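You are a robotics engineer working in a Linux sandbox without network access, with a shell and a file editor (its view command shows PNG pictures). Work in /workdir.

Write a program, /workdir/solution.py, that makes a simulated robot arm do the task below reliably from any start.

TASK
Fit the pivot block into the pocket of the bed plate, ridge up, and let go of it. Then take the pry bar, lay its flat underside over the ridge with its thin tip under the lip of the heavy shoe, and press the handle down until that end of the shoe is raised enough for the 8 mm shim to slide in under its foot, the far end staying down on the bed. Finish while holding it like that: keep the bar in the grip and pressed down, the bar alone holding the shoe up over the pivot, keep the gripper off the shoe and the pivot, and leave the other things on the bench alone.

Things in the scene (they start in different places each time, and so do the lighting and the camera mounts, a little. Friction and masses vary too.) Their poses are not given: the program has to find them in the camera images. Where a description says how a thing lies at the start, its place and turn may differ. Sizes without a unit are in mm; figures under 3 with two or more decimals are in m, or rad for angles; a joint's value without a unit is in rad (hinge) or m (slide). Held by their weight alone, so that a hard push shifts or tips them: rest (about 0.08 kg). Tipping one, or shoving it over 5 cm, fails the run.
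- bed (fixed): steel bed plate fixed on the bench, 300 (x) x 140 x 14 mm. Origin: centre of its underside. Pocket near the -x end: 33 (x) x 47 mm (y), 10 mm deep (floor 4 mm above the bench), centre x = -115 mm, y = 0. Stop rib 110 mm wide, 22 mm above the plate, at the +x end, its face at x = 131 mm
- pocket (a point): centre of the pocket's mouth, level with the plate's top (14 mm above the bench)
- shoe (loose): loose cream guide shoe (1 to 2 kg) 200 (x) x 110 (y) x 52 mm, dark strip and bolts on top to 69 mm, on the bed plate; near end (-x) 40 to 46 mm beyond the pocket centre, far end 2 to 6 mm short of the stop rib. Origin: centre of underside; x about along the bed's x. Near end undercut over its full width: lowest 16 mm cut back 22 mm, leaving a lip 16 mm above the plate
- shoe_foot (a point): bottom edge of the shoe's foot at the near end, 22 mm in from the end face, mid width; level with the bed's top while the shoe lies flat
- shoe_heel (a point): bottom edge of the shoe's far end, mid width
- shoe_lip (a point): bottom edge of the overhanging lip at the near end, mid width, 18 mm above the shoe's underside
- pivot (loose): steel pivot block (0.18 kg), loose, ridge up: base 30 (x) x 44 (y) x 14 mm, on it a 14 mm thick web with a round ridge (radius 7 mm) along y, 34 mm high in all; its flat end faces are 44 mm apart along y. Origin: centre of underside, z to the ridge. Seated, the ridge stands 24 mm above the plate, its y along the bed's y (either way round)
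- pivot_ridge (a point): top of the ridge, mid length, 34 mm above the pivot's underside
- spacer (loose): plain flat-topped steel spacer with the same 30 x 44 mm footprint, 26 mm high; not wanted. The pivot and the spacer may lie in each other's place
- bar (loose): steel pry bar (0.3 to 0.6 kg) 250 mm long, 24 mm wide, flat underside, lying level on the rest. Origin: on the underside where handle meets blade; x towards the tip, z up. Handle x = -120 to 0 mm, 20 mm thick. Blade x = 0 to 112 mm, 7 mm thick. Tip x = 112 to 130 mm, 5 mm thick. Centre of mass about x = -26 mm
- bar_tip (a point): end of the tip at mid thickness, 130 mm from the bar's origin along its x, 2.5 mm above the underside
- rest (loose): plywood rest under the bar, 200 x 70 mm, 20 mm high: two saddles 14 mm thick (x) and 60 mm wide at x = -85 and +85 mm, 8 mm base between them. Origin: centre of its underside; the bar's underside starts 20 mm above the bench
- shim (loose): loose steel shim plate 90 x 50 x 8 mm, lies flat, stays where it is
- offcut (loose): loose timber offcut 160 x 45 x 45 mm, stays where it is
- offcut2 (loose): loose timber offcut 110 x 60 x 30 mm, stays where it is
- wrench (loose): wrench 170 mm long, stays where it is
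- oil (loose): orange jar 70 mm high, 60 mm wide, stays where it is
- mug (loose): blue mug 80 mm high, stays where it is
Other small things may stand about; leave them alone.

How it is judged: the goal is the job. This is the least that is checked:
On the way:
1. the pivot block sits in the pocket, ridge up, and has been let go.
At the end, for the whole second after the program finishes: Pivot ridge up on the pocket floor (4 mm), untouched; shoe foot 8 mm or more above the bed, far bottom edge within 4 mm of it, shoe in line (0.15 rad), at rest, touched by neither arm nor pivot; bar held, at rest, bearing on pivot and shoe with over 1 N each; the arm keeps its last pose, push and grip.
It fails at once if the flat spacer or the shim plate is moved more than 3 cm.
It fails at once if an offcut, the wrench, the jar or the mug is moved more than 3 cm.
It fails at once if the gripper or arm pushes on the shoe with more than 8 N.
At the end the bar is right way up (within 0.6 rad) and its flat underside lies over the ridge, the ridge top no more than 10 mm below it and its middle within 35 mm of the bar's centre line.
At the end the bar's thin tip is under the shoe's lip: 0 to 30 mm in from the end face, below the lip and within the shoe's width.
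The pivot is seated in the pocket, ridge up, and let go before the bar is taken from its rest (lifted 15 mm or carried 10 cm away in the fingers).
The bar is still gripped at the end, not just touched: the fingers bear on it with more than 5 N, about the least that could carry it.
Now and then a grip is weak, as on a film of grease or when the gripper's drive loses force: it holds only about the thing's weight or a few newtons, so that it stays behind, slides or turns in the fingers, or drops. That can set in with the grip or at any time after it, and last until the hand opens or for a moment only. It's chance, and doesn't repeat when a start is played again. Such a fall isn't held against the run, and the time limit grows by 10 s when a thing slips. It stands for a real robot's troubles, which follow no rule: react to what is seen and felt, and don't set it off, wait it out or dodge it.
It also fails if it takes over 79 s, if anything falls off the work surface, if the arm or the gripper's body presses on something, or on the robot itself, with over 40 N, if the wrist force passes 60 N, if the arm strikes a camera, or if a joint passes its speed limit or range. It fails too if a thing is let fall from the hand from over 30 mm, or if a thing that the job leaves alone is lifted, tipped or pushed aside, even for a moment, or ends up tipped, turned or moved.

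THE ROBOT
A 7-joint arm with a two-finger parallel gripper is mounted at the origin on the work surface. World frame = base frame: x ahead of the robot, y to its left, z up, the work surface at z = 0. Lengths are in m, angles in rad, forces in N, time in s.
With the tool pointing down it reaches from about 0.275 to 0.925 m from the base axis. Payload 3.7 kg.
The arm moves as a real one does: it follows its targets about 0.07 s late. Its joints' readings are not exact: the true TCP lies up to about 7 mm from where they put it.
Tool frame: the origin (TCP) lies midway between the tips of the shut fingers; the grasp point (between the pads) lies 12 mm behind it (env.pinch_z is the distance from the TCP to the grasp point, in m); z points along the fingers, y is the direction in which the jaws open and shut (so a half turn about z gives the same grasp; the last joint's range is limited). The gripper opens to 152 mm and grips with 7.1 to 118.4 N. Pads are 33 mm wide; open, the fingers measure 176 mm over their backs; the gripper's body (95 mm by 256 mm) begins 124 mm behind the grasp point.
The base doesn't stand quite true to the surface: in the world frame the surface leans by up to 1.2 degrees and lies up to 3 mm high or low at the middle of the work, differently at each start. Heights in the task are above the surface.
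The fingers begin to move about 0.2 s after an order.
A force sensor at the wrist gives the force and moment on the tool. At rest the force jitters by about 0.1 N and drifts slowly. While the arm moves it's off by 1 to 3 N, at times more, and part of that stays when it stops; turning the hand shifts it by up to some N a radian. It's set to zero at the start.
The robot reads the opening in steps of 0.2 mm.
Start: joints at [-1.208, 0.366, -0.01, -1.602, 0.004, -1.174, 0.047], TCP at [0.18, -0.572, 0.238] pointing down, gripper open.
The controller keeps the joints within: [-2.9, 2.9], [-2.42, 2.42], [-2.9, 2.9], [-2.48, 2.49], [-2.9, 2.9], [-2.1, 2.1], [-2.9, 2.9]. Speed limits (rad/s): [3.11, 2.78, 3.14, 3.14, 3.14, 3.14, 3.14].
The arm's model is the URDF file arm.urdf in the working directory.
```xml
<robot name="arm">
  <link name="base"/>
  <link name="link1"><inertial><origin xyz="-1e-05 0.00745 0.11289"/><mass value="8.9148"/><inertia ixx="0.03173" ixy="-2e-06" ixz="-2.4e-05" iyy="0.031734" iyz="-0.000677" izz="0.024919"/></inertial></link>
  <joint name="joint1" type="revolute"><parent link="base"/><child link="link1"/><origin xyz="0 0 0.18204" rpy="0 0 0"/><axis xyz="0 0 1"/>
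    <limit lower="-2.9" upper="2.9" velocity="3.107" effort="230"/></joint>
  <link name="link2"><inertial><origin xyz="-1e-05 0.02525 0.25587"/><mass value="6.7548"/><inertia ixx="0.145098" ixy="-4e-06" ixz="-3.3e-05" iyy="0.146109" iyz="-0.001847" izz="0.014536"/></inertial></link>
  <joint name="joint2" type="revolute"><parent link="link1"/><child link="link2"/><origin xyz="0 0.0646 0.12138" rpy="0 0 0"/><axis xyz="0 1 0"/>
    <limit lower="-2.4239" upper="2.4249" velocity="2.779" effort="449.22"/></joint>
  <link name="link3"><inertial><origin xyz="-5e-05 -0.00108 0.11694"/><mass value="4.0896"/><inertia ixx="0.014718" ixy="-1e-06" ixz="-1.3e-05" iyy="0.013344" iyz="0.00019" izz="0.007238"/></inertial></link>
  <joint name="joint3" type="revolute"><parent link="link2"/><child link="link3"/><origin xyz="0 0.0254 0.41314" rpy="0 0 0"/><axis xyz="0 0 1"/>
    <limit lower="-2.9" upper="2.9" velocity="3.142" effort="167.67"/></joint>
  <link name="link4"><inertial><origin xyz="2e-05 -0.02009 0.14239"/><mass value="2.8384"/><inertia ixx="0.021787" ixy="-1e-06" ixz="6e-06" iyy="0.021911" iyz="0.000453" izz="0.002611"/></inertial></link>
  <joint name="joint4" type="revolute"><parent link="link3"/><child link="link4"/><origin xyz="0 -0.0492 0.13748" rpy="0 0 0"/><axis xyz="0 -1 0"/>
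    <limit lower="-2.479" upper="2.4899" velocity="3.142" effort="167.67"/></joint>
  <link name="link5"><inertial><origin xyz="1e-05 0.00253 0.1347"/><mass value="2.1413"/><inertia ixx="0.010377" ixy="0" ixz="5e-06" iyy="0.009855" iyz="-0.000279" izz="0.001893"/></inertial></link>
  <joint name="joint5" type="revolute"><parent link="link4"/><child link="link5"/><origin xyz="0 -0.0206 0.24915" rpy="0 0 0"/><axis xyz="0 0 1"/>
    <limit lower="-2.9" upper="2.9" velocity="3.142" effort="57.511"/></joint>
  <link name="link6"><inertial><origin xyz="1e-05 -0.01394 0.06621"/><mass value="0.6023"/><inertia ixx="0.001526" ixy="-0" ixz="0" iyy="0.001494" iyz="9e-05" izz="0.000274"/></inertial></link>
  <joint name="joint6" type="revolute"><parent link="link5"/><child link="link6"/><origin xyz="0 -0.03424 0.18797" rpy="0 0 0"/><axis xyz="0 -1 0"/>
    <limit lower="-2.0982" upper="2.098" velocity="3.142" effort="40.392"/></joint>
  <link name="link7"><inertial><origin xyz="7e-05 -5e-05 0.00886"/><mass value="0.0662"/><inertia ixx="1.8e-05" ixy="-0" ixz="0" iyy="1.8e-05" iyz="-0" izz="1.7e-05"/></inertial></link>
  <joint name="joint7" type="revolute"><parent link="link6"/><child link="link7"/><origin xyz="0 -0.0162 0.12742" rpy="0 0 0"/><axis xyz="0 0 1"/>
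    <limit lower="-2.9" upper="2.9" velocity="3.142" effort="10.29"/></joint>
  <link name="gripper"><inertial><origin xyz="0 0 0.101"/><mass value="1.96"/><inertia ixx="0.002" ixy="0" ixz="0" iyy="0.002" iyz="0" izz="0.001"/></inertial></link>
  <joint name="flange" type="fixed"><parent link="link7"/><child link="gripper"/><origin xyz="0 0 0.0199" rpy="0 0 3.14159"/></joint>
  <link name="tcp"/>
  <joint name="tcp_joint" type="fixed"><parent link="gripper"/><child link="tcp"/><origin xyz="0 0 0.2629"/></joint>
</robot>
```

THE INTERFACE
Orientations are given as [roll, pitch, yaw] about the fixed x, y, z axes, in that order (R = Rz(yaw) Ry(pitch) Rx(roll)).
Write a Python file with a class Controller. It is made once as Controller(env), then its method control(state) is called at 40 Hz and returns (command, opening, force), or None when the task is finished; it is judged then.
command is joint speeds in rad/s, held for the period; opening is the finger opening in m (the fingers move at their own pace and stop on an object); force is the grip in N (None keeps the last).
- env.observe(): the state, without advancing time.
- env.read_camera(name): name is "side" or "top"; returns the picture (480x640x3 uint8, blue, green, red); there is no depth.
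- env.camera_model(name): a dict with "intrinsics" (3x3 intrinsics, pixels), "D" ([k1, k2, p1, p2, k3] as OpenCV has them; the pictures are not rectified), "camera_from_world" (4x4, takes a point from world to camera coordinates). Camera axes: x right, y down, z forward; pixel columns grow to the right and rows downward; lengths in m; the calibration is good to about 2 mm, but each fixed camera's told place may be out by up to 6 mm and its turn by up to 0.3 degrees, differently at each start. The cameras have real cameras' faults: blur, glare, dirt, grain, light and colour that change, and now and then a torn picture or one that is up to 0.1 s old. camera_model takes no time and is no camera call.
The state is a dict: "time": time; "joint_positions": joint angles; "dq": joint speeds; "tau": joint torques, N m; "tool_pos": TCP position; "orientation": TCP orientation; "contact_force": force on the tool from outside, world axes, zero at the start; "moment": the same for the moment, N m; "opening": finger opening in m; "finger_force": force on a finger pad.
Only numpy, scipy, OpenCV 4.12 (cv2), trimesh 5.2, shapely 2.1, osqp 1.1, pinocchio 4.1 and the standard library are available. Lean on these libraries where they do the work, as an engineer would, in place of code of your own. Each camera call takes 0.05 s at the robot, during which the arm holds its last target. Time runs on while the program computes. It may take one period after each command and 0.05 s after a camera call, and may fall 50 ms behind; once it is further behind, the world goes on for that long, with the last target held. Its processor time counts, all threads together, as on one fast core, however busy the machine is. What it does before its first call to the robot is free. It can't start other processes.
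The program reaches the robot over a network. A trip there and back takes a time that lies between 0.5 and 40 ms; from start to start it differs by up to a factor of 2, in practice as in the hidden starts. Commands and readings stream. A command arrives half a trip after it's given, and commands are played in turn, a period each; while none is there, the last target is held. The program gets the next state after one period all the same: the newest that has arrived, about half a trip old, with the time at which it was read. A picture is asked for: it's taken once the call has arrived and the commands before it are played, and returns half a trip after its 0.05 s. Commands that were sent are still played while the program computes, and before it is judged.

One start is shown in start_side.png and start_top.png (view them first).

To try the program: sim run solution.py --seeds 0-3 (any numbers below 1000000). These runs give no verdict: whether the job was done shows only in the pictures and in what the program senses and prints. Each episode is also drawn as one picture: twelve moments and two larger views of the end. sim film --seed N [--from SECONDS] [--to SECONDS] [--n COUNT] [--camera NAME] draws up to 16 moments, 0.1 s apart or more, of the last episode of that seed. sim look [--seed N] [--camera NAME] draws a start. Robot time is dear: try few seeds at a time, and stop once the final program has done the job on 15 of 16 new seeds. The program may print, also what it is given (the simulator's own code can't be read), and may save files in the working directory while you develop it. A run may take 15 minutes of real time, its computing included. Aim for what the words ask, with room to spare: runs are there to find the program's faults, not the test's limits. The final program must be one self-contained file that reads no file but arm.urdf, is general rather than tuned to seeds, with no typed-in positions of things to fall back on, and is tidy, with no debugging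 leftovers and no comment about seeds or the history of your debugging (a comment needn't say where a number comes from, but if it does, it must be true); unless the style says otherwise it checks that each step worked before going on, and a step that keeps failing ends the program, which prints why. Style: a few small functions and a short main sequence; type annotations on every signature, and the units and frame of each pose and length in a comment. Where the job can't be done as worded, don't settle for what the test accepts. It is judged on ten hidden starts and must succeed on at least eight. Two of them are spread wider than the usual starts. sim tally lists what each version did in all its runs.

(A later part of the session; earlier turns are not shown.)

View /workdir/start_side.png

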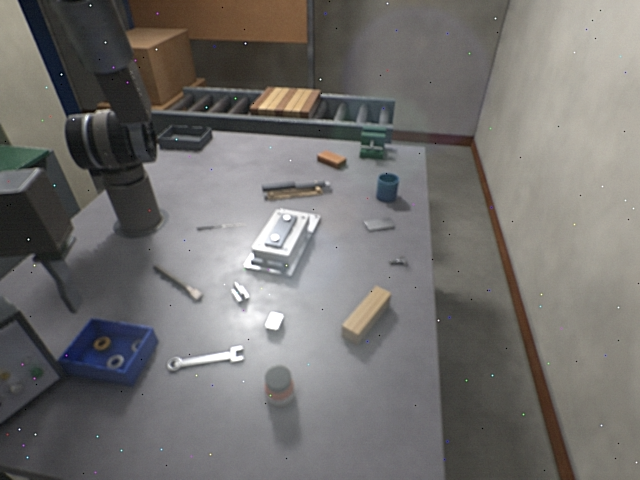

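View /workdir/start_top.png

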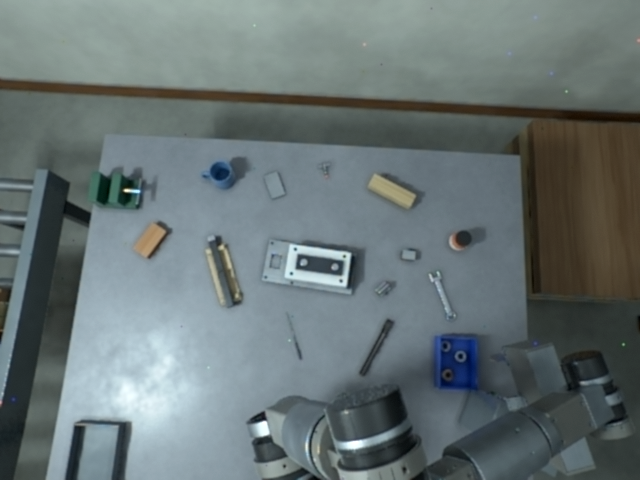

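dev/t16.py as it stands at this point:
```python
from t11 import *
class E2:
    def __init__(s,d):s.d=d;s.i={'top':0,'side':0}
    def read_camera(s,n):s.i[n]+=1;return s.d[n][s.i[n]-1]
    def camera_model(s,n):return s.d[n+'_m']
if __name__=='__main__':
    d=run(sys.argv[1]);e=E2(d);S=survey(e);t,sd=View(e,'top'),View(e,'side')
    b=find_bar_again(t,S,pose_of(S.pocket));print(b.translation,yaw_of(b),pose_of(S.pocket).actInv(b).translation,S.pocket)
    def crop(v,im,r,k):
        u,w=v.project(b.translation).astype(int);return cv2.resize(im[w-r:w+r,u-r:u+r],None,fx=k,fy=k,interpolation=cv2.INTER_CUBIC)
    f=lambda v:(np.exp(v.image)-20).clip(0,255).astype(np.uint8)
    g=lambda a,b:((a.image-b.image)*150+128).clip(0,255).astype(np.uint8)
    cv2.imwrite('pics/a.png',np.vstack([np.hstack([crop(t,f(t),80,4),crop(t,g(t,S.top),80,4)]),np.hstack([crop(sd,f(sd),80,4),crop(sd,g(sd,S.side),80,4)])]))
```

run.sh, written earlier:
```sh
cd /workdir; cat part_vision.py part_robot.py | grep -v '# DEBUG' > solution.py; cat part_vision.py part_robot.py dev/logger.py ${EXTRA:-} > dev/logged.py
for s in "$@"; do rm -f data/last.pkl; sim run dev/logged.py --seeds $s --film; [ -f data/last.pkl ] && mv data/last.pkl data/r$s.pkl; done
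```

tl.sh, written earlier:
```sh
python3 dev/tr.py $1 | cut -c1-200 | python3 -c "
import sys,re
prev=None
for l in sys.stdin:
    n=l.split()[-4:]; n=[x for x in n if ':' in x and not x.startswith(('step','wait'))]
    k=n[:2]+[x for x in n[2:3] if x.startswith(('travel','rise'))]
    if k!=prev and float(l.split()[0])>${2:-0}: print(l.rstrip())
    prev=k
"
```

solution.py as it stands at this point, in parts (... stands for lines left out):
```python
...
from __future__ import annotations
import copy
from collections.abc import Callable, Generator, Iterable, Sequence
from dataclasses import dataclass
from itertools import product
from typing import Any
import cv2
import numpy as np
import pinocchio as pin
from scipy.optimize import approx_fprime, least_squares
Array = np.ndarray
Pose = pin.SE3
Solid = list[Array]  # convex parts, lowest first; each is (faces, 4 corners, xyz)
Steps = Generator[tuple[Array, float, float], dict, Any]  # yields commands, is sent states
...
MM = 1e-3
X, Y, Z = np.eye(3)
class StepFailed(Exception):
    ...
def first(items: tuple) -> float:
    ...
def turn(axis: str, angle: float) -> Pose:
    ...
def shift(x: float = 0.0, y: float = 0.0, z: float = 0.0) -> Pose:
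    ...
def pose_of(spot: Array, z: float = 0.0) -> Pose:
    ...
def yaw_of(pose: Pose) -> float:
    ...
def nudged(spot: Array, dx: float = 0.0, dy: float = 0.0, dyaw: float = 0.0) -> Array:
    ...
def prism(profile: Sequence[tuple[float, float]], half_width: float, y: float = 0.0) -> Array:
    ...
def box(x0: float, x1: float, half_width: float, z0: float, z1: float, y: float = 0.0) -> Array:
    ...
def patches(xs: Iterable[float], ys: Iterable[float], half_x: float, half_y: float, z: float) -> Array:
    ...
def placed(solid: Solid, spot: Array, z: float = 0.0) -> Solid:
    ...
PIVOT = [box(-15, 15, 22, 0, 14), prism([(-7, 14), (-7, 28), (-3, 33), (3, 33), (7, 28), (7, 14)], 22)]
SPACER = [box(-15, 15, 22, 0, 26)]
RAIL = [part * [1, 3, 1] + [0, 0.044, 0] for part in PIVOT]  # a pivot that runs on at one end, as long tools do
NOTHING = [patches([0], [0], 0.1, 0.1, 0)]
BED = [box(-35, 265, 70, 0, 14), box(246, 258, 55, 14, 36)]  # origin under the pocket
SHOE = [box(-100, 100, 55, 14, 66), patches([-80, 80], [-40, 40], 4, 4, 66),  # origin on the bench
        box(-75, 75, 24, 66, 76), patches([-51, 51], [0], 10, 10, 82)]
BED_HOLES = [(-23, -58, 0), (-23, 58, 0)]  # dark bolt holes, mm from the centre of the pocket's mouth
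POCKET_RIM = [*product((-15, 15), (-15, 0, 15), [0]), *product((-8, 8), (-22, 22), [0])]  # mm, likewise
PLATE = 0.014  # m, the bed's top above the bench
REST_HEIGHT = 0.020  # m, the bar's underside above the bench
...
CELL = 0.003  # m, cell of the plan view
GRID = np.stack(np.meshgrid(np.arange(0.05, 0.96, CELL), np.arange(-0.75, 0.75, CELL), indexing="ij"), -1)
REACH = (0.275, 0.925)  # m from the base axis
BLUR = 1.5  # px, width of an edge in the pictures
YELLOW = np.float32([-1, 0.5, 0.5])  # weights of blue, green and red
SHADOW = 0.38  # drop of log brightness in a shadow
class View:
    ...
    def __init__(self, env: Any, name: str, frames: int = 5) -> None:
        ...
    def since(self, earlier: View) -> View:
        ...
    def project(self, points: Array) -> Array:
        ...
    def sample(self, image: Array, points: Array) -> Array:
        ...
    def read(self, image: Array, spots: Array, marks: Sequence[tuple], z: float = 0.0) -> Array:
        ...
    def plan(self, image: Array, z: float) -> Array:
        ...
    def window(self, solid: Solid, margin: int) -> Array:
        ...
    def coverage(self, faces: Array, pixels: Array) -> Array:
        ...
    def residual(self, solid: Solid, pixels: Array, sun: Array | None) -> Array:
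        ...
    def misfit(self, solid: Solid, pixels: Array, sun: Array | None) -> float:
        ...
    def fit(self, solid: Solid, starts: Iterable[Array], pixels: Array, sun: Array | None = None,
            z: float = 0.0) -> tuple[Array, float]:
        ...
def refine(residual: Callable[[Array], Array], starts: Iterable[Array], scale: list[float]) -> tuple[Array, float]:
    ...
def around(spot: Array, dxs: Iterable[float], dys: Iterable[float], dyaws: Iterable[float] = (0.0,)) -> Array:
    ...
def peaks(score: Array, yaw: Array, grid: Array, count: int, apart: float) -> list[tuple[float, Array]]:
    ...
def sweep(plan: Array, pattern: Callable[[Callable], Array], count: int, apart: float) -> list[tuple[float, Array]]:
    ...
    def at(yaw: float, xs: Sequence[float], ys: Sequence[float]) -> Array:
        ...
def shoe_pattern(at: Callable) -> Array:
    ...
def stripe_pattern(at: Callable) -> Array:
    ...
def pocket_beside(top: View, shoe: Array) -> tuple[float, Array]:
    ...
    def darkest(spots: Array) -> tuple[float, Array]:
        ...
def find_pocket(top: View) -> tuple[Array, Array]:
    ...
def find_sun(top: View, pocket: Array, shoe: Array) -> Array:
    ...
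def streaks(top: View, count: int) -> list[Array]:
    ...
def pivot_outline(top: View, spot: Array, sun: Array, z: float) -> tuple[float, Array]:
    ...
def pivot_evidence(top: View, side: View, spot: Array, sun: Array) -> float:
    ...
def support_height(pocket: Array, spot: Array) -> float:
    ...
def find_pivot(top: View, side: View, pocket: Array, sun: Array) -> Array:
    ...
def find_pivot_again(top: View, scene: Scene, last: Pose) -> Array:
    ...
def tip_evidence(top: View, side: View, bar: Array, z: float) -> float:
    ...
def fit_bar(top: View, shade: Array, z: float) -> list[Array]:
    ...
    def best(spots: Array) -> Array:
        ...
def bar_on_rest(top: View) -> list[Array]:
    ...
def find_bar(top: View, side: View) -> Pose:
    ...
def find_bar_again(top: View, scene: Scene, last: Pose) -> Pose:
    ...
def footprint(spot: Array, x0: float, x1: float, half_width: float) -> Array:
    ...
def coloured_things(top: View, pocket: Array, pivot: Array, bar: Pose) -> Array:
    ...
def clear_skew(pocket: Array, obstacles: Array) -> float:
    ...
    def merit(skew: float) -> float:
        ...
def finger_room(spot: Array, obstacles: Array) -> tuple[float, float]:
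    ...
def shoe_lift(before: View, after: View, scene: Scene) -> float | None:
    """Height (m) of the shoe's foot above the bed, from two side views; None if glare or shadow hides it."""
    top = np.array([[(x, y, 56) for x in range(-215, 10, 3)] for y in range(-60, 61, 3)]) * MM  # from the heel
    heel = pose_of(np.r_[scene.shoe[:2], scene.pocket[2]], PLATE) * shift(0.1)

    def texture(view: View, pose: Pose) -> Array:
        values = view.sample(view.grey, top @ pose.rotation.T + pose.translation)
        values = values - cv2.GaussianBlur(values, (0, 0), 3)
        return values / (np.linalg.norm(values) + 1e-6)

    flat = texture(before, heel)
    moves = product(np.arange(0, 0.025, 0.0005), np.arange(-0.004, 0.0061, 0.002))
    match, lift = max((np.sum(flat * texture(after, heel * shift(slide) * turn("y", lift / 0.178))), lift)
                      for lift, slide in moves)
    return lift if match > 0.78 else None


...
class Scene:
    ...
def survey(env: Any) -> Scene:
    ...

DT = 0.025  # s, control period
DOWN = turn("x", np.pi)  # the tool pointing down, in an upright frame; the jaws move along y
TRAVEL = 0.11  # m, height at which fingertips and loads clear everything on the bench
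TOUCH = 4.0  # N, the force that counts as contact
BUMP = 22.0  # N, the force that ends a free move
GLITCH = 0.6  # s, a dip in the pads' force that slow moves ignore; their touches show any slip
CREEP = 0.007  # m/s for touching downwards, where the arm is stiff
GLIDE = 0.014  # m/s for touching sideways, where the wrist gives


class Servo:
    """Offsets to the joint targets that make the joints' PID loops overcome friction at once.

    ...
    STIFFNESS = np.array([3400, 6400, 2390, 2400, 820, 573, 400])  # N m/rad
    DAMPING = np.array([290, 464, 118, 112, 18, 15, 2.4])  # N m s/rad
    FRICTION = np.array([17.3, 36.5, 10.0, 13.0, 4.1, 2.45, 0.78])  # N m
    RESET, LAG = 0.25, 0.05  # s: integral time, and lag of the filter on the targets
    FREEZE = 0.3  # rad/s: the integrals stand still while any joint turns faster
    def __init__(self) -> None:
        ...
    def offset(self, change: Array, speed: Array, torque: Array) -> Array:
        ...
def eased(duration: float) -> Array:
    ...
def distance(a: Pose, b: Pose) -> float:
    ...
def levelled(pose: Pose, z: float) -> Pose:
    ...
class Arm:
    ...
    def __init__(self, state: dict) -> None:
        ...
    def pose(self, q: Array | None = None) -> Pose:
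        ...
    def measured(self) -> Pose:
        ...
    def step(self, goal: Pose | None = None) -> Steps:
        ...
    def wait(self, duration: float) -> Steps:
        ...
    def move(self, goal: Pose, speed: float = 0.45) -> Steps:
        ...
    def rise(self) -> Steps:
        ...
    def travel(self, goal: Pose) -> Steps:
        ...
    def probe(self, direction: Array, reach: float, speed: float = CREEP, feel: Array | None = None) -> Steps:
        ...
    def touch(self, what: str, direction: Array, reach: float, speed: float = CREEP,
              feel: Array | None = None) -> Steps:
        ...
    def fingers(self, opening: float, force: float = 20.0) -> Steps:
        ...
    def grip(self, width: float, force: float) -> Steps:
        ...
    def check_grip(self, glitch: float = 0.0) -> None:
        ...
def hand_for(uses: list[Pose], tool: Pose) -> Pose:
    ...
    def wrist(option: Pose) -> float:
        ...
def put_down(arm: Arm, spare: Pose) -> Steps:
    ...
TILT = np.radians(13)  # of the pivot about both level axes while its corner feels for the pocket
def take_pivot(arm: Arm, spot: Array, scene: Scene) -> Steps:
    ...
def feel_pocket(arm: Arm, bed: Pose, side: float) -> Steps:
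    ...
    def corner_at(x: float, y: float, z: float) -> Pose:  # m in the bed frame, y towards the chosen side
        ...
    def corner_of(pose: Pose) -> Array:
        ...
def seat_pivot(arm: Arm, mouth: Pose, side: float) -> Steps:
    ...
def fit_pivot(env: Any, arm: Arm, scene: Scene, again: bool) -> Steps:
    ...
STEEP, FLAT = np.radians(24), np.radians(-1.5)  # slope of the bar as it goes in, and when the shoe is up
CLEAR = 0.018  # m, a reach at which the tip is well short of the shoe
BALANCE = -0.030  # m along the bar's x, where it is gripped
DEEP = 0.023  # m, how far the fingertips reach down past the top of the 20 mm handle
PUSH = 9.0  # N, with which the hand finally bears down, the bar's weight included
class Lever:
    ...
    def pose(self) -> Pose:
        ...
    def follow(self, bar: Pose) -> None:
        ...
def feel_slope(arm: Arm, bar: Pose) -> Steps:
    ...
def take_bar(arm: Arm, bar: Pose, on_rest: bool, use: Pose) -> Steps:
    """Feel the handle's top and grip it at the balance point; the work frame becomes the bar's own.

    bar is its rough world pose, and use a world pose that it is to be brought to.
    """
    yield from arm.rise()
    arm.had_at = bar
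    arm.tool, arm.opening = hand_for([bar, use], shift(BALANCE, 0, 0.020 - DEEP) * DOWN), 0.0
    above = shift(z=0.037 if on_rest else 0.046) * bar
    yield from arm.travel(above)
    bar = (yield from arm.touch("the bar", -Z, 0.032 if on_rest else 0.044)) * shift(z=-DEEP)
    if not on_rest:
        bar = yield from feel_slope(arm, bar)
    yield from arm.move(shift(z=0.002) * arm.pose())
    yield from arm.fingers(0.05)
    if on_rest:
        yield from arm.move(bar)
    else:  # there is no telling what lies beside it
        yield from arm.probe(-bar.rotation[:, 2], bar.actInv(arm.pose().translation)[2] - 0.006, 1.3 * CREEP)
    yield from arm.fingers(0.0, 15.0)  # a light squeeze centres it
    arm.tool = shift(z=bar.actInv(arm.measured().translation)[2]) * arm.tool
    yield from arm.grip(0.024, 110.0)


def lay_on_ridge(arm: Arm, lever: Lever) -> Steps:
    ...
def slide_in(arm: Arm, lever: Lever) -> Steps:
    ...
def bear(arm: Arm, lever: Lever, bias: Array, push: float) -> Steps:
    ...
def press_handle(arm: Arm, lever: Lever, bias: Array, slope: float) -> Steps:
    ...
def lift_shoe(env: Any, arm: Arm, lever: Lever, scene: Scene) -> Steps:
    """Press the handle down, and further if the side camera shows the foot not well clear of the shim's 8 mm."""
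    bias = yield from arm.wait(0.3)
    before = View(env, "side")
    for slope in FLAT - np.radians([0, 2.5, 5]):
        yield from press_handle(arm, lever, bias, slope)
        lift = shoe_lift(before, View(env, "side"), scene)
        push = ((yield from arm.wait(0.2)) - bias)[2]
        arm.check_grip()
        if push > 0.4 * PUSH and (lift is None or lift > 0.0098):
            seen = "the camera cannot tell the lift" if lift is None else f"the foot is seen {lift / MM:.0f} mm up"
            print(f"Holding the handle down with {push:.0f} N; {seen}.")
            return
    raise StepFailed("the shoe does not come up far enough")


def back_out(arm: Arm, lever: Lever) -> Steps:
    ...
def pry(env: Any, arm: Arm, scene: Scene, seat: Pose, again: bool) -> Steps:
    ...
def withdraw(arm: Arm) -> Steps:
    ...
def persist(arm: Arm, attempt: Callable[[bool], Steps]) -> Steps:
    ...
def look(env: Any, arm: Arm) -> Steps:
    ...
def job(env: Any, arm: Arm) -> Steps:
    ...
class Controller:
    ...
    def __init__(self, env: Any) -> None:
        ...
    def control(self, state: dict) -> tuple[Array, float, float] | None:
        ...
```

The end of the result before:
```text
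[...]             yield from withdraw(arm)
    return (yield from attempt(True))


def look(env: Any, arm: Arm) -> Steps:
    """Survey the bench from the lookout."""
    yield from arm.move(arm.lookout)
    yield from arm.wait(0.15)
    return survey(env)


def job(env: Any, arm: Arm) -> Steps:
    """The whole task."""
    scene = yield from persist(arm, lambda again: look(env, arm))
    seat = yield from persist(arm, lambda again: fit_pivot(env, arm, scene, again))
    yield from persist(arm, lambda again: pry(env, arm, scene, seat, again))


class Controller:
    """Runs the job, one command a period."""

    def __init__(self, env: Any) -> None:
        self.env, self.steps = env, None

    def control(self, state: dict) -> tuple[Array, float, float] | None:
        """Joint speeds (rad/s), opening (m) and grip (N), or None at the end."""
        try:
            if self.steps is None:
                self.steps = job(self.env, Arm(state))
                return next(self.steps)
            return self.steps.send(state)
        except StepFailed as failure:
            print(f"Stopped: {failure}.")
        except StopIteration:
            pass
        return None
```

```bash
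cd /workdir && sed -i 's/^CREEP = 0.007/CREEP = 0.008/; s/1.5 \* CREEP/1.3 * CREEP/; s/- 0.006, 1.3 \* CREEP/- 0.006, 1.2 * CREEP/' part_robot.py && echo "weak press_handle 90" > dev/fault.txt && EXTRA=dev/fault.py bash dev/run.sh 121; sim run solution.py --seeds 300-303
```

```text
seed 121: stopped at 79.00 s: out of time (79.0 s, 1.82 s of it while the program computed)
  peaks (forces smoothed over 0.04 s; joint_speed as a share of its limit): {'wrist_N': 13.31, 'joint_speed': 0.67}
  printed:
    seat 0.0013783158690708654 [-0.0003  0.     -0.0014]
    seat 0.011383389095623923 [ 0.0018  0.0001 -0.0114]
    offset [0.0051 0.0063 0.0054] 26.25 [0.416  0.2686 0.02  ] 0.21568951023931957
    handle [ 0.0698 -0.3166 36.6731]
    gap -0.0030816728876387756
    reach 0.053649702652973946 0.0004692288607070006
    FAULT weak 44.0083
    Trying again: the grip is unsound, with 7 N at 24.0 mm.
    offset [0.0051 0.0063 0.0054] 52.5833 [0.4811 0.256  0.01  ] -1.4785765716752366
    handle [-0.2202  0.1426 38.1687]
    pitch -9.396409108442784
    gap -0.0021051470640489744
    reach 0.05948244160670397 0.00036650136306435916
seed 121 drawn, picture: /workdir/pics/film_77_121.png
1 run
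seed 300: ran (50.24 s, 2.13 s of it while the program computed)
  peaks (forces smoothed over 0.04 s; joint_speed as a share of its limit): {'wrist_N': 14.63, 'joint_speed': 0.6}
  printed:
    Holding the handle down with 11 N; the camera cannot tell the lift.
seed 301: ran (47.99 s, 2.02 s of it while the program computed)
  peaks (forces smoothed over 0.04 s; joint_speed as a share of its limit): {'wrist_N': 12.58, 'joint_speed': 0.49}
  printed:
    Holding the handle down with 9 N; the foot is seen 12 mm up.
seed 302: ran (48.38 s, 1.59 s of it while the program computed)
  peaks (forces smoothed over 0.04 s; joint_speed as a share of its limit): {'wrist_N': 8.39, 'joint_speed': 0.47}
  printed:
    Holding the handle down with 9 N; the camera cannot tell the lift.
seed 303: ran (48.32 s, 1.86 s of it while the program computed)
  peaks (forces smoothed over 0.04 s; joint_speed as a share of its limit): {'wrist_N': 11.9, 'joint_speed': 0.58}
  printed:
    Holding the handle down with 10 N; the camera cannot tell the lift.
seed 300 drawn, picture: /workdir/pics/film_81_300.png
seed 301 drawn, picture: /workdir/pics/film_81_301.png
seed 302 drawn, picture: /workdir/pics/film_81_302.png
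seed 303 drawn, picture: /workdir/pics/film_81_303.png
4 run
```

```bash
cd /workdir && bash dev/tl.sh 121 26 | cut -c1-30,100-190; python3 - <<'E'
import cv2,numpy as np
T=[cv2.imread(f'/workdir/pics/film_81_{s}.png')[675:] for s in range(300,304)]
cv2.imwrite('/workdir/pics/a.png',np.vstack(T))
E
```

View /workdir/pics/a.png

```text
 26.25 p  491.5  156.4   26.9  0.0 pry:967 take_bar:863 rise:635 move:624
 26.95 p  492.9  156.7  129.5  0.0 pry:967 take_bar:867 travel:640 move:624
 27.80 p  391.0  269.9  107.5  0.0 pry:967 take_bar:867 travel:641 move:624
 28.27 p  389.9  269.1   58.5  0.0 pry:967 take_bar:868 touch:666 probe:650
 30.43 p  391.7  268.8   45.6  9.5 pry:967 take_bar:872 move:624 step:601
 30.60 p  391.1  268.3   48.0  0.0 pry:967 take_bar:873 fingers:676 step:601
 31.23 p  391.7  268.6   49.1  0.0 pry:967 take_bar:875 move:624 step:601
 31.60 p  390.6  267.4   21.2  0.0 pry:967 take_bar:878 fingers:676 step:601
 32.05 p  389.6  267.8   19.9 14.9 pry:967 take_bar:880 grip:683 fingers:676
 32.35 p  390.8  268.7   22.3 09.8 pry:970 lay_on_ridge:885 travel:639 rise:635
 32.98 p  393.3  270.4  106.9 09.8 pry:970 lay_on_ridge:885 travel:640 move:624
 34.75 p  490.1  292.0  102.3 09.8 pry:970 lay_on_ridge:885 travel:641 move:624
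 35.55 p  492.1  288.9  108.0 09.8 pry:970 lay_on_ridge:886 move:624 step:601
 35.80 p  490.7  281.8  104.4 09.8 pry:970 lay_on_ridge:887 touch:666 probe:650
 37.85 p  490.9  286.0   92.2 09.8 pry:970 lay_on_ridge:893 move:624 step:601
 38.02 p  491.1  285.1   94.7 09.8 pry:971 slide_in:899 touch:666 probe:650
 41.02 p  492.8  250.6   79.5 09.8 pry:971 slide_in:906 move:624 step:601
 41.23 p  493.1  256.2   81.7 09.8 pry:972 lift_shoe:939 wait:610 step:601
 41.52 p  493.1  257.8   82.6 09.8 pry:972 lift_shoe:942 press_handle:925 bear:915
 44.61 p  492.8  266.3   45.1  7.1 pry:974 back_out:958 move:624 step:601
 45.96 p  491.1  285.3   97.6  7.1 pry:974 back_out:959 put_down:714 move:624
 49.01 p  491.0  292.6   27.7 12.7 withdraw:982 fingers:676 step:601
 49.48 p  490.5  292.2   29.3  0.0 withdraw:984 travel:639 rise:635 move:624
 50.11 p  493.0  292.9  114.4  0.0 withdraw:984 travel:640 move:624 step:601
 52.21 p  177.4 -573.1  288.6  0.0 withdraw:984 travel:641 move:624 step:601
 52.38 p  177.2 -572.8  289.0  0.0 withdraw:985 wait:610 step:601
 52.58 p  177.4 -573.3  289.5  0.0 pry:967 take_bar:867 travel:640 move:624
 55.91 p  483.5  292.8  107.4  0.0 pry:967 take_bar:867 travel:641 move:624
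 56.41 p  482.2  291.5   56.8  0.0 pry:967 take_bar:868 touch:666 probe:650
 58.73 p  483.6  292.0   43.2  3.6 pry:967 take_bar:871 feel_slope:846 move:624
 62.48 p  484.0  293.4   45.8  0.0 pry:967 take_bar:872 move:624 step:601
 62.66 p  483.2  292.2   46.6  0.0 pry:967 take_bar:873 fingers:676 step:601
 63.28 p  484.2  293.0   48.3  0.0 pry:967 take_bar:877 probe:650 wait:610
 65.73 p  484.0  289.4   28.3  3.6 pry:967 take_bar:878 fingers:676 step:601
 66.18 p  483.8  289.8   30.1 15.0 pry:967 take_bar:880 grip:683 fingers:676
 66.48 p  483.8  289.8   30.1 10.0 pry:970 lay_on_ridge:885 travel:639 rise:635
 67.11 p  486.2  290.8  124.1 10.0 pry:970 lay_on_ridge:885 travel:640 move:624
 67.38 p  490.0  292.6  117.5 10.0 pry:970 lay_on_ridge:885 travel:641 move:624
 68.18 p  492.4  283.1  122.4 10.0 pry:970 lay_on_ridge:886 move:624 step:601
 68.43 p  490.7  276.6  118.6 10.0 pry:970 lay_on_ridge:887 touch:666 probe:650
 70.38 p  491.4  279.2  106.9 10.0 pry:970 lay_on_ridge:893 move:624 step:601
 70.56 p  491.2  278.0  108.3 10.0 pry:971 slide_in:899 touch:666 probe:650
 73.96 p  493.3  239.0   91.5 10.0 pry:971 slide_in:906 move:624 step:601
 74.16 p  493.7  244.4   93.6 10.0 pry:972 lift_shoe:939 wait:610 step:601
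 74.46 p  493.6  245.9   94.4 10.0 pry:972 lift_shoe:942 press_handle:925 bear:915
```

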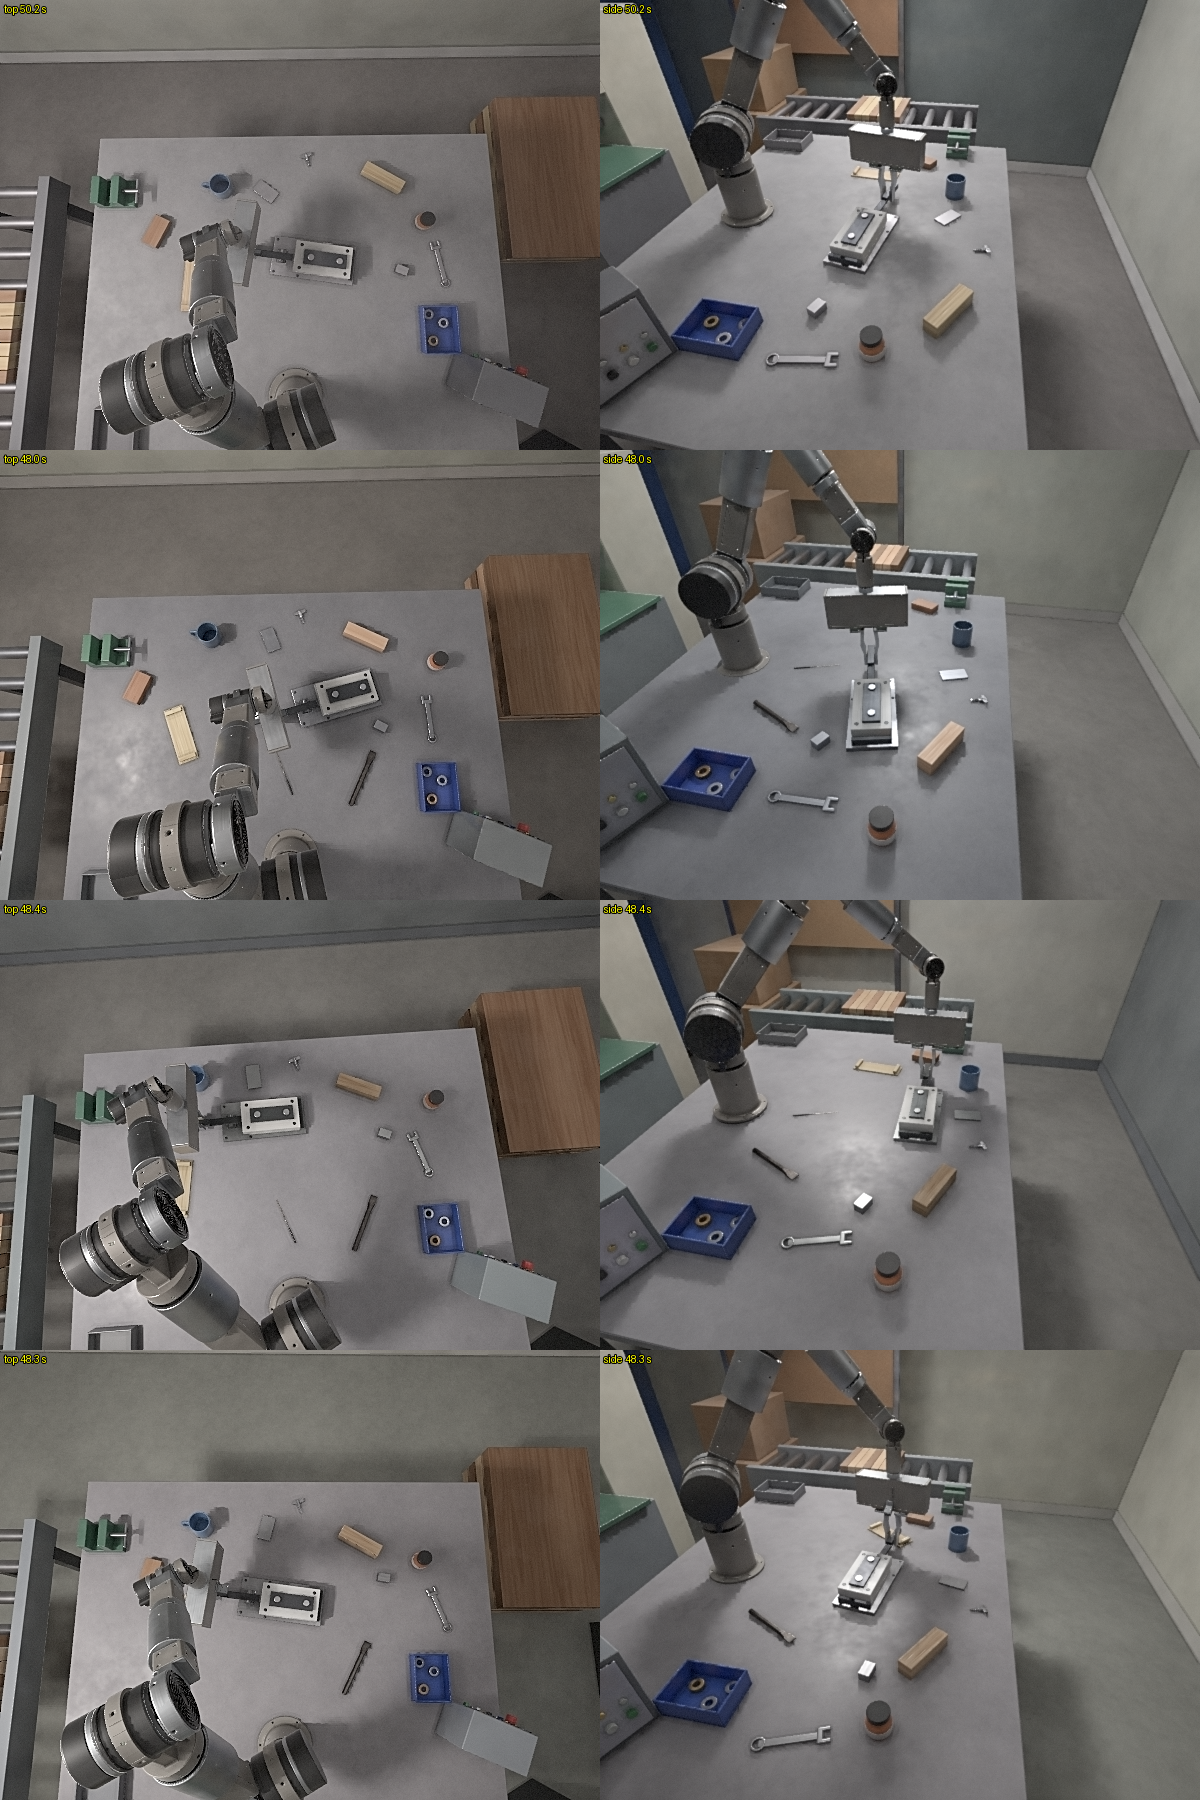

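```bash
cd /workdir && cat > dev/t19.py <<'E'
from t16 import *
import matplotlib
E
cat > dev/t19.py <<'E'
from t16 import *
def get(s):
    d=run(s);e=E2(d);S=survey(e);e.i['side']=len(d['side'])-10;return S,View(e,'side'),View(e,'side')
SS=[9,10,11,117,23,0,200,201]
import os
if not os.path.exists('dev/l.pkl'):pickle.dump(Pool(4).map(get,SS),open('dev/l.pkl','wb'))
D=pickle.load(open('dev/l.pkl','rb'));T=[]
top=np.array([[(x,y,56) for x in range(-215,10,3)] for y in range(-60,61,3)])*MM
for s,(S,a,b) in zip(SS,D):
    heel=pose_of(np.r_[S.shoe[:2],S.pocket[2]],PLATE)*shift(.1)
    u,w=a.project(np.r_[S.shoe[:2],.07]).astype(int)
    f=lambda v:cv2.resize((np.exp(v.image)-20).clip(0,255).astype(np.uint8)[w-40:w+40,u-45:u+45],None,fx=5,fy=5,interpolation=cv2.INTER_CUBIC)
    T.append(np.hstack([f(a),f(b)]))
cv2.imwrite('pics/a.png',np.vstack([np.hstack(T[i:i+2]) for i in range(0,8,2)]))
E
python3 dev/t19.py
```

View /workdir/pics/a.png

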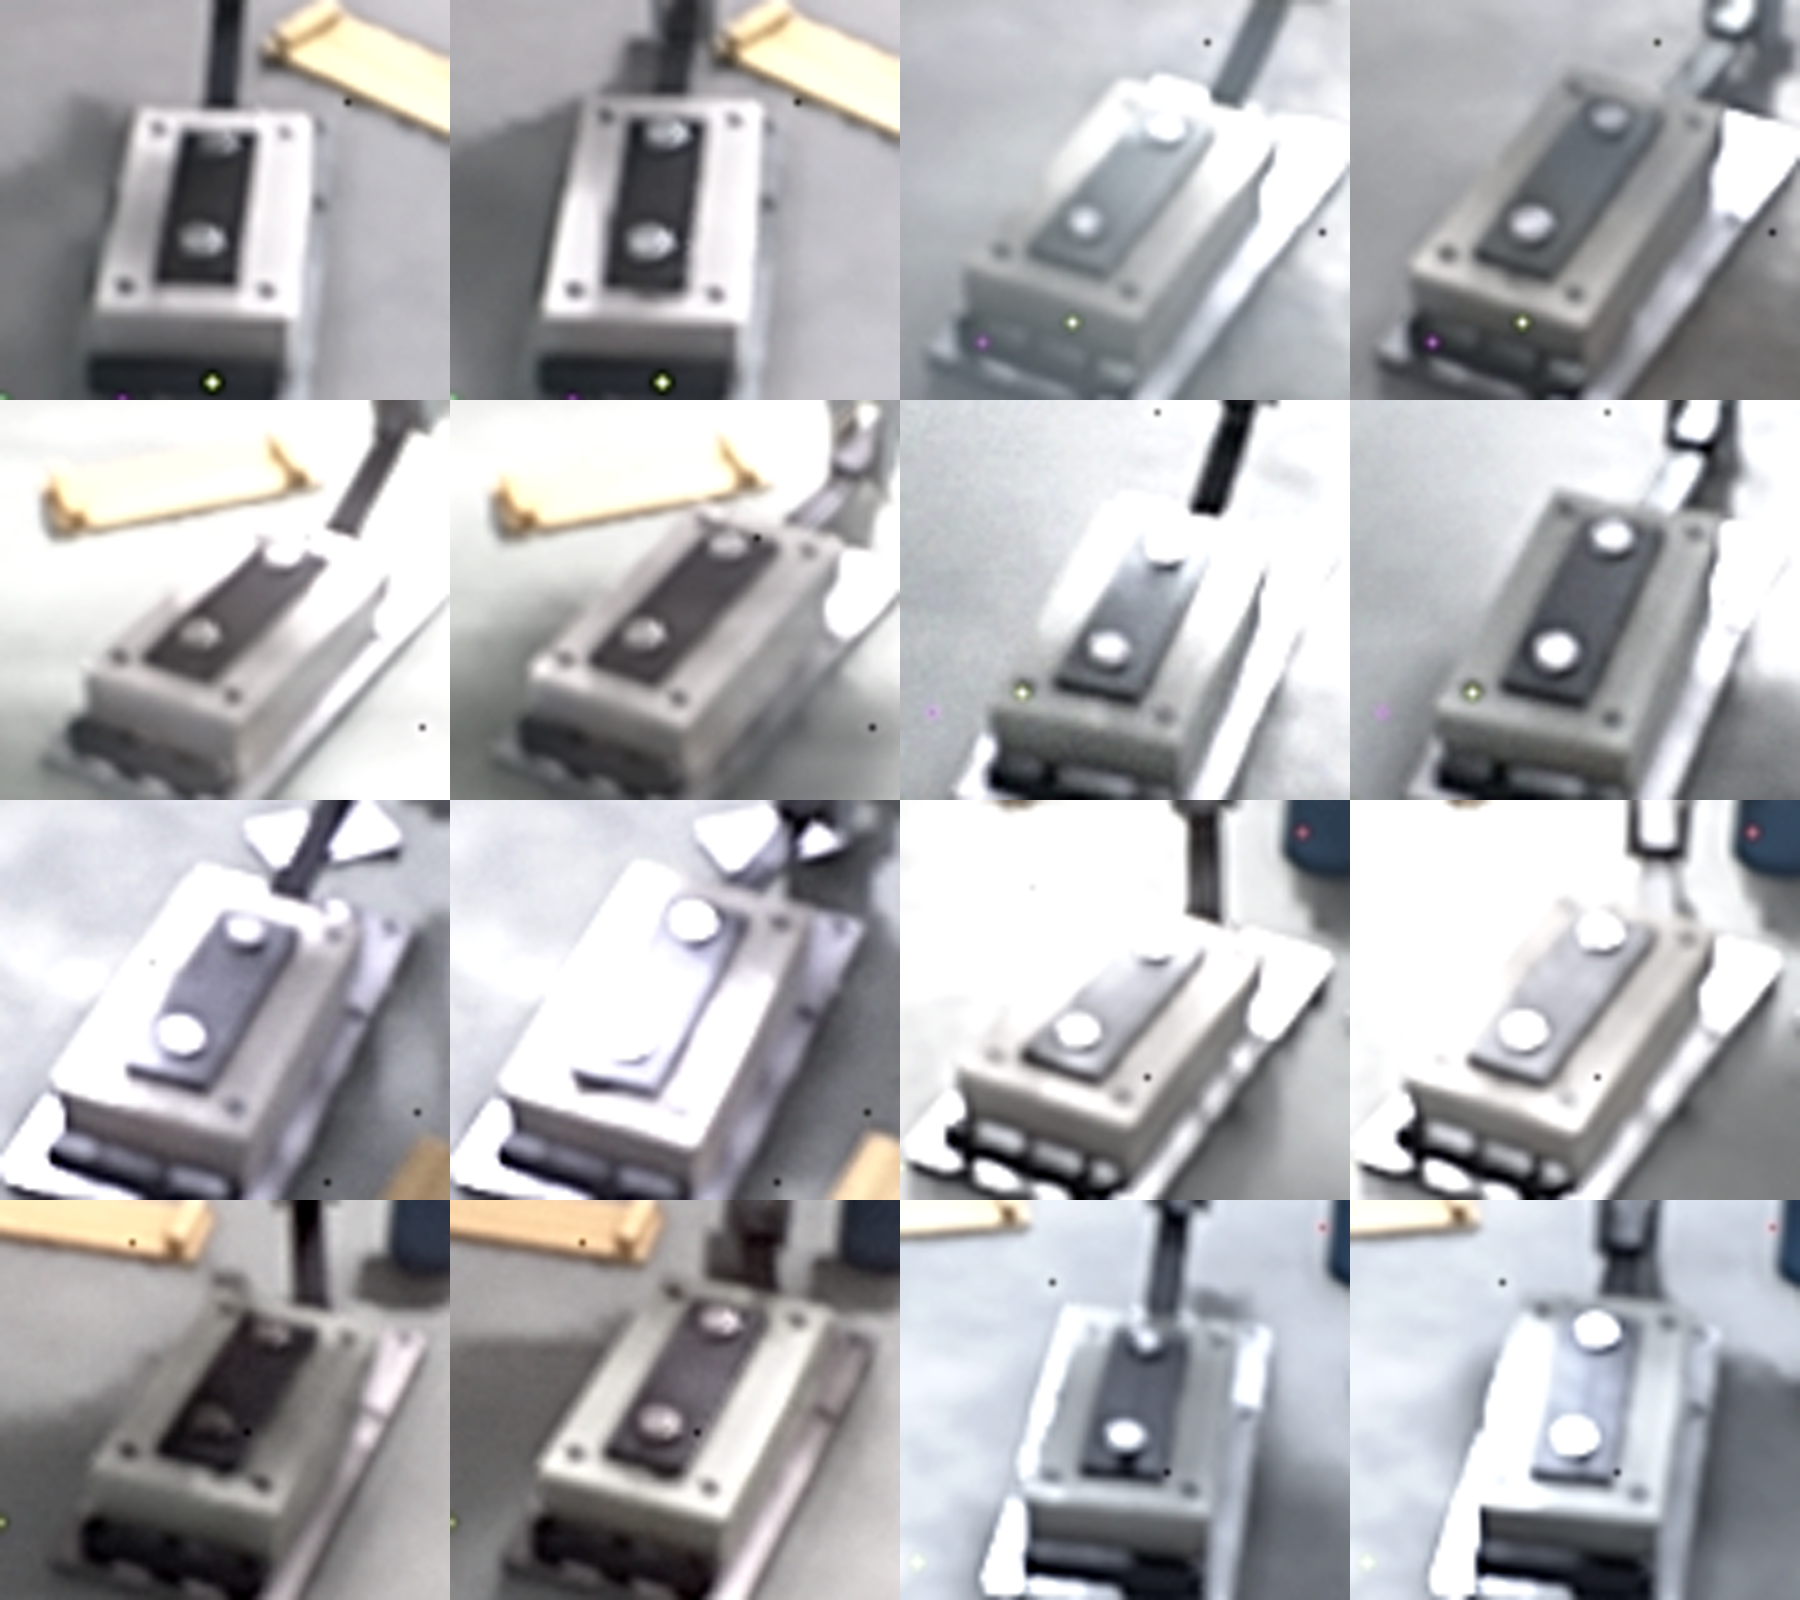

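```bash
cd /workdir && cat > dev/t20.py <<'E'
from t16 import *
SS=[9,10,11,117,23,0,200,201]
D=pickle.load(open('dev/l.pkl','rb'))
for name,(hw,x0,sg,eps,z) in dict(base=(60,-215,3,None,56),a=(60,-215,3,.03,56),b=(48,-200,3,.03,58),c=(48,-200,2,.02,58),d=(48,-200,4,.05,58),e=(36,-190,3,.03,62),f=(48,-200,3,None,58)).items():
  top=np.array([[(x,y,z) for x in range(x0,0,3)] for y in range(-hw,hw+1,3)])*MM;o=[]
  for s,(S,a,b) in zip(SS,D):
    heel=pose_of(np.r_[S.shoe[:2],S.pocket[2]],PLATE)*shift(.1)
    def tx(v,p):
        q=v.sample(v.grey,top@p.rotation.T+p.translation);q=q-cv2.GaussianBlur(q,(0,0),sg)
        if eps:q=q/np.sqrt(cv2.GaussianBlur(q*q,(0,0),4)+eps**2)
        return q/np.linalg.norm(q)
    f=tx(a,heel);M=[(np.sum(f*tx(b,heel*shift(sl)*turn('y',l/.178))),l,sl) for l,sl in product(np.arange(0,.025,.0005),np.arange(-.004,.0061,.002))]
    m=max(M);o.append(f'{m[1]*1e3:4.1f}/{m[2]*1e3:2.0f} {m[0]:.2f} {max(M[:18])[0]:.2f}')
  print(f'{name:4}',' | '.join(o))
E
python3 dev/t20.py
```

```text
base 13.0/ 2 0.95 0.78 | 11.5/ 2 0.78 0.54 | 12.5/ 2 0.76 0.52 | 15.5/ 0 0.53 0.39 | 10.0/ 4 0.66 0.54 | 12.0/ 2 0.76 0.57 | 15.0/ 4 0.80 0.65 |  9.5/ 2 0.57 0.51
a    12.0/ 2 0.94 0.80 | 13.0/ 2 0.79 0.52 | 13.5/ 0 0.70 0.53 | 17.0/ 0 0.54 0.31 |  9.5/ 2 0.67 0.56 | 12.5/ 2 0.75 0.50 | 13.5/ 2 0.79 0.64 | 13.0/ 2 0.50 0.48
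b    13.5/ 2 0.96 0.81 | 13.0/ 2 0.87 0.56 | 13.5/ 0 0.78 0.54 | 16.0/ 0 0.55 0.43 | 11.5/ 2 0.69 0.54 | 12.0/ 2 0.73 0.49 | 13.5/ 2 0.88 0.74 | 11.0/ 2 0.59 0.56
c    13.5/ 2 0.95 0.79 | 13.5/ 2 0.84 0.47 | 13.5/ 0 0.74 0.45 | 16.0/ 0 0.52 0.35 | 11.5/ 2 0.69 0.53 | 12.0/ 2 0.72 0.44 | 13.0/ 2 0.84 0.67 |  7.0/ 2 0.55 0.52
d    13.5/ 2 0.96 0.83 | 13.0/ 2 0.88 0.63 | 13.0/ 0 0.81 0.62 | 15.0/ 0 0.58 0.50 | 11.5/ 2 0.68 0.55 | 12.0/ 2 0.75 0.53 | 14.0/ 2 0.89 0.78 | 11.0/ 2 0.61 0.57
e    15.0/ 2 0.96 0.80 | 13.0/ 2 0.89 0.62 | 14.0/ 0 0.88 0.61 | 14.5/ 0 0.72 0.52 | 11.5/ 2 0.68 0.51 | 12.5/ 0 0.82 0.54 | 15.0/ 2 0.90 0.77 |  9.0/ 2 0.66 0.62
f    14.0/ 2 0.96 0.81 | 12.5/ 2 0.86 0.66 | 13.5/ 0 0.83 0.53 | 13.5/ 0 0.70 0.62 | 11.0/ 4 0.70 0.56 | 12.0/ 2 0.85 0.64 | 14.0/ 2 0.85 0.72 |  9.5/ 2 0.61 0.55
```

```bash
cd /workdir && sed -i 's/(x, y, 56) for x in range(-215, 10, 3)\] for y in range(-60, 61, 3)/(x, y, 58) for x in range(-200, 0, 3)] for y in range(-48, 49, 3)/; s/match > 0.78/match > 0.7/' part_vision.py && sed -i 's/lift > 0.0098/lift > 0.0095/' part_robot.py && bash dev/run.sh && grep -n "range(-200\|match > \|lift > \|DEBUG\|print(" solution.py; sim run solution.py --seeds 310-313
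```

```text
421:def footprint(spot: Array, x0: float, x1: float, half_width: float) -> Array:
431:    rest = footprint(np.r_[bar.translation[:2], yaw_of(bar)], -0.135, 0.135, 0.06)
432:    steel = footprint(pocket, -0.05, 0.28, 0.085) | footprint(pivot, -0.022, 0.022, 0.03)
459:    top = np.array([[(x, y, 58) for x in range(-200, 0, 3)] for y in range(-48, 49, 3)]) * MM  # from the heel
471:    return lift if match > 0.7 else None
495:    obstacles = tall | footprint(pocket, 0.04, 0.258, 0.06)
938:        if push > 0.4 * PUSH and (lift is None or lift > 0.0095):
940:            print(f"Holding the handle down with {push:.0f} N; {seen}.")
985:            print(f"Trying again: {failure}.")
1018:            print(f"Stopped: {failure}.")
seed 310: ran (46.67 s, 1.78 s of it while the program computed)
  peaks (forces smoothed over 0.04 s; joint_speed as a share of its limit): {'wrist_N': 13.18, 'joint_speed': 0.48}
  printed:
    Holding the handle down with 12 N; the foot is seen 13 mm up.
seed 311: ran (46.48 s, 2.09 s of it while the program computed)
  peaks (forces smoothed over 0.04 s; joint_speed as a share of its limit): {'wrist_N': 9.98, 'joint_speed': 0.46}
  printed:
    Holding the handle down with 10 N; the camera cannot tell the lift.
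seed 312: ran (49.24 s, 1.93 s of it while the program computed)
  peaks (forces smoothed over 0.04 s; joint_speed as a share of its limit): {'wrist_N': 17.37, 'joint_speed': 0.56}
  printed:
    Holding the handle down with 10 N; the camera cannot tell the lift.
seed 313: ran (48.93 s, 2.17 s of it while the program computed)
  peaks (forces smoothed over 0.04 s; joint_speed as a share of its limit): {'wrist_N': 11.34, 'joint_speed': 0.55}
  printed:
    Holding the handle down with 10 N; the foot is seen 15 mm up.
seed 310 drawn, picture: /workdir/pics/film_85_310.png
seed 311 drawn, picture: /workdir/pics/film_85_311.png
seed 312 drawn, picture: /workdir/pics/film_85_312.png
seed 313 drawn, picture: /workdir/pics/film_85_313.png
4 run
```

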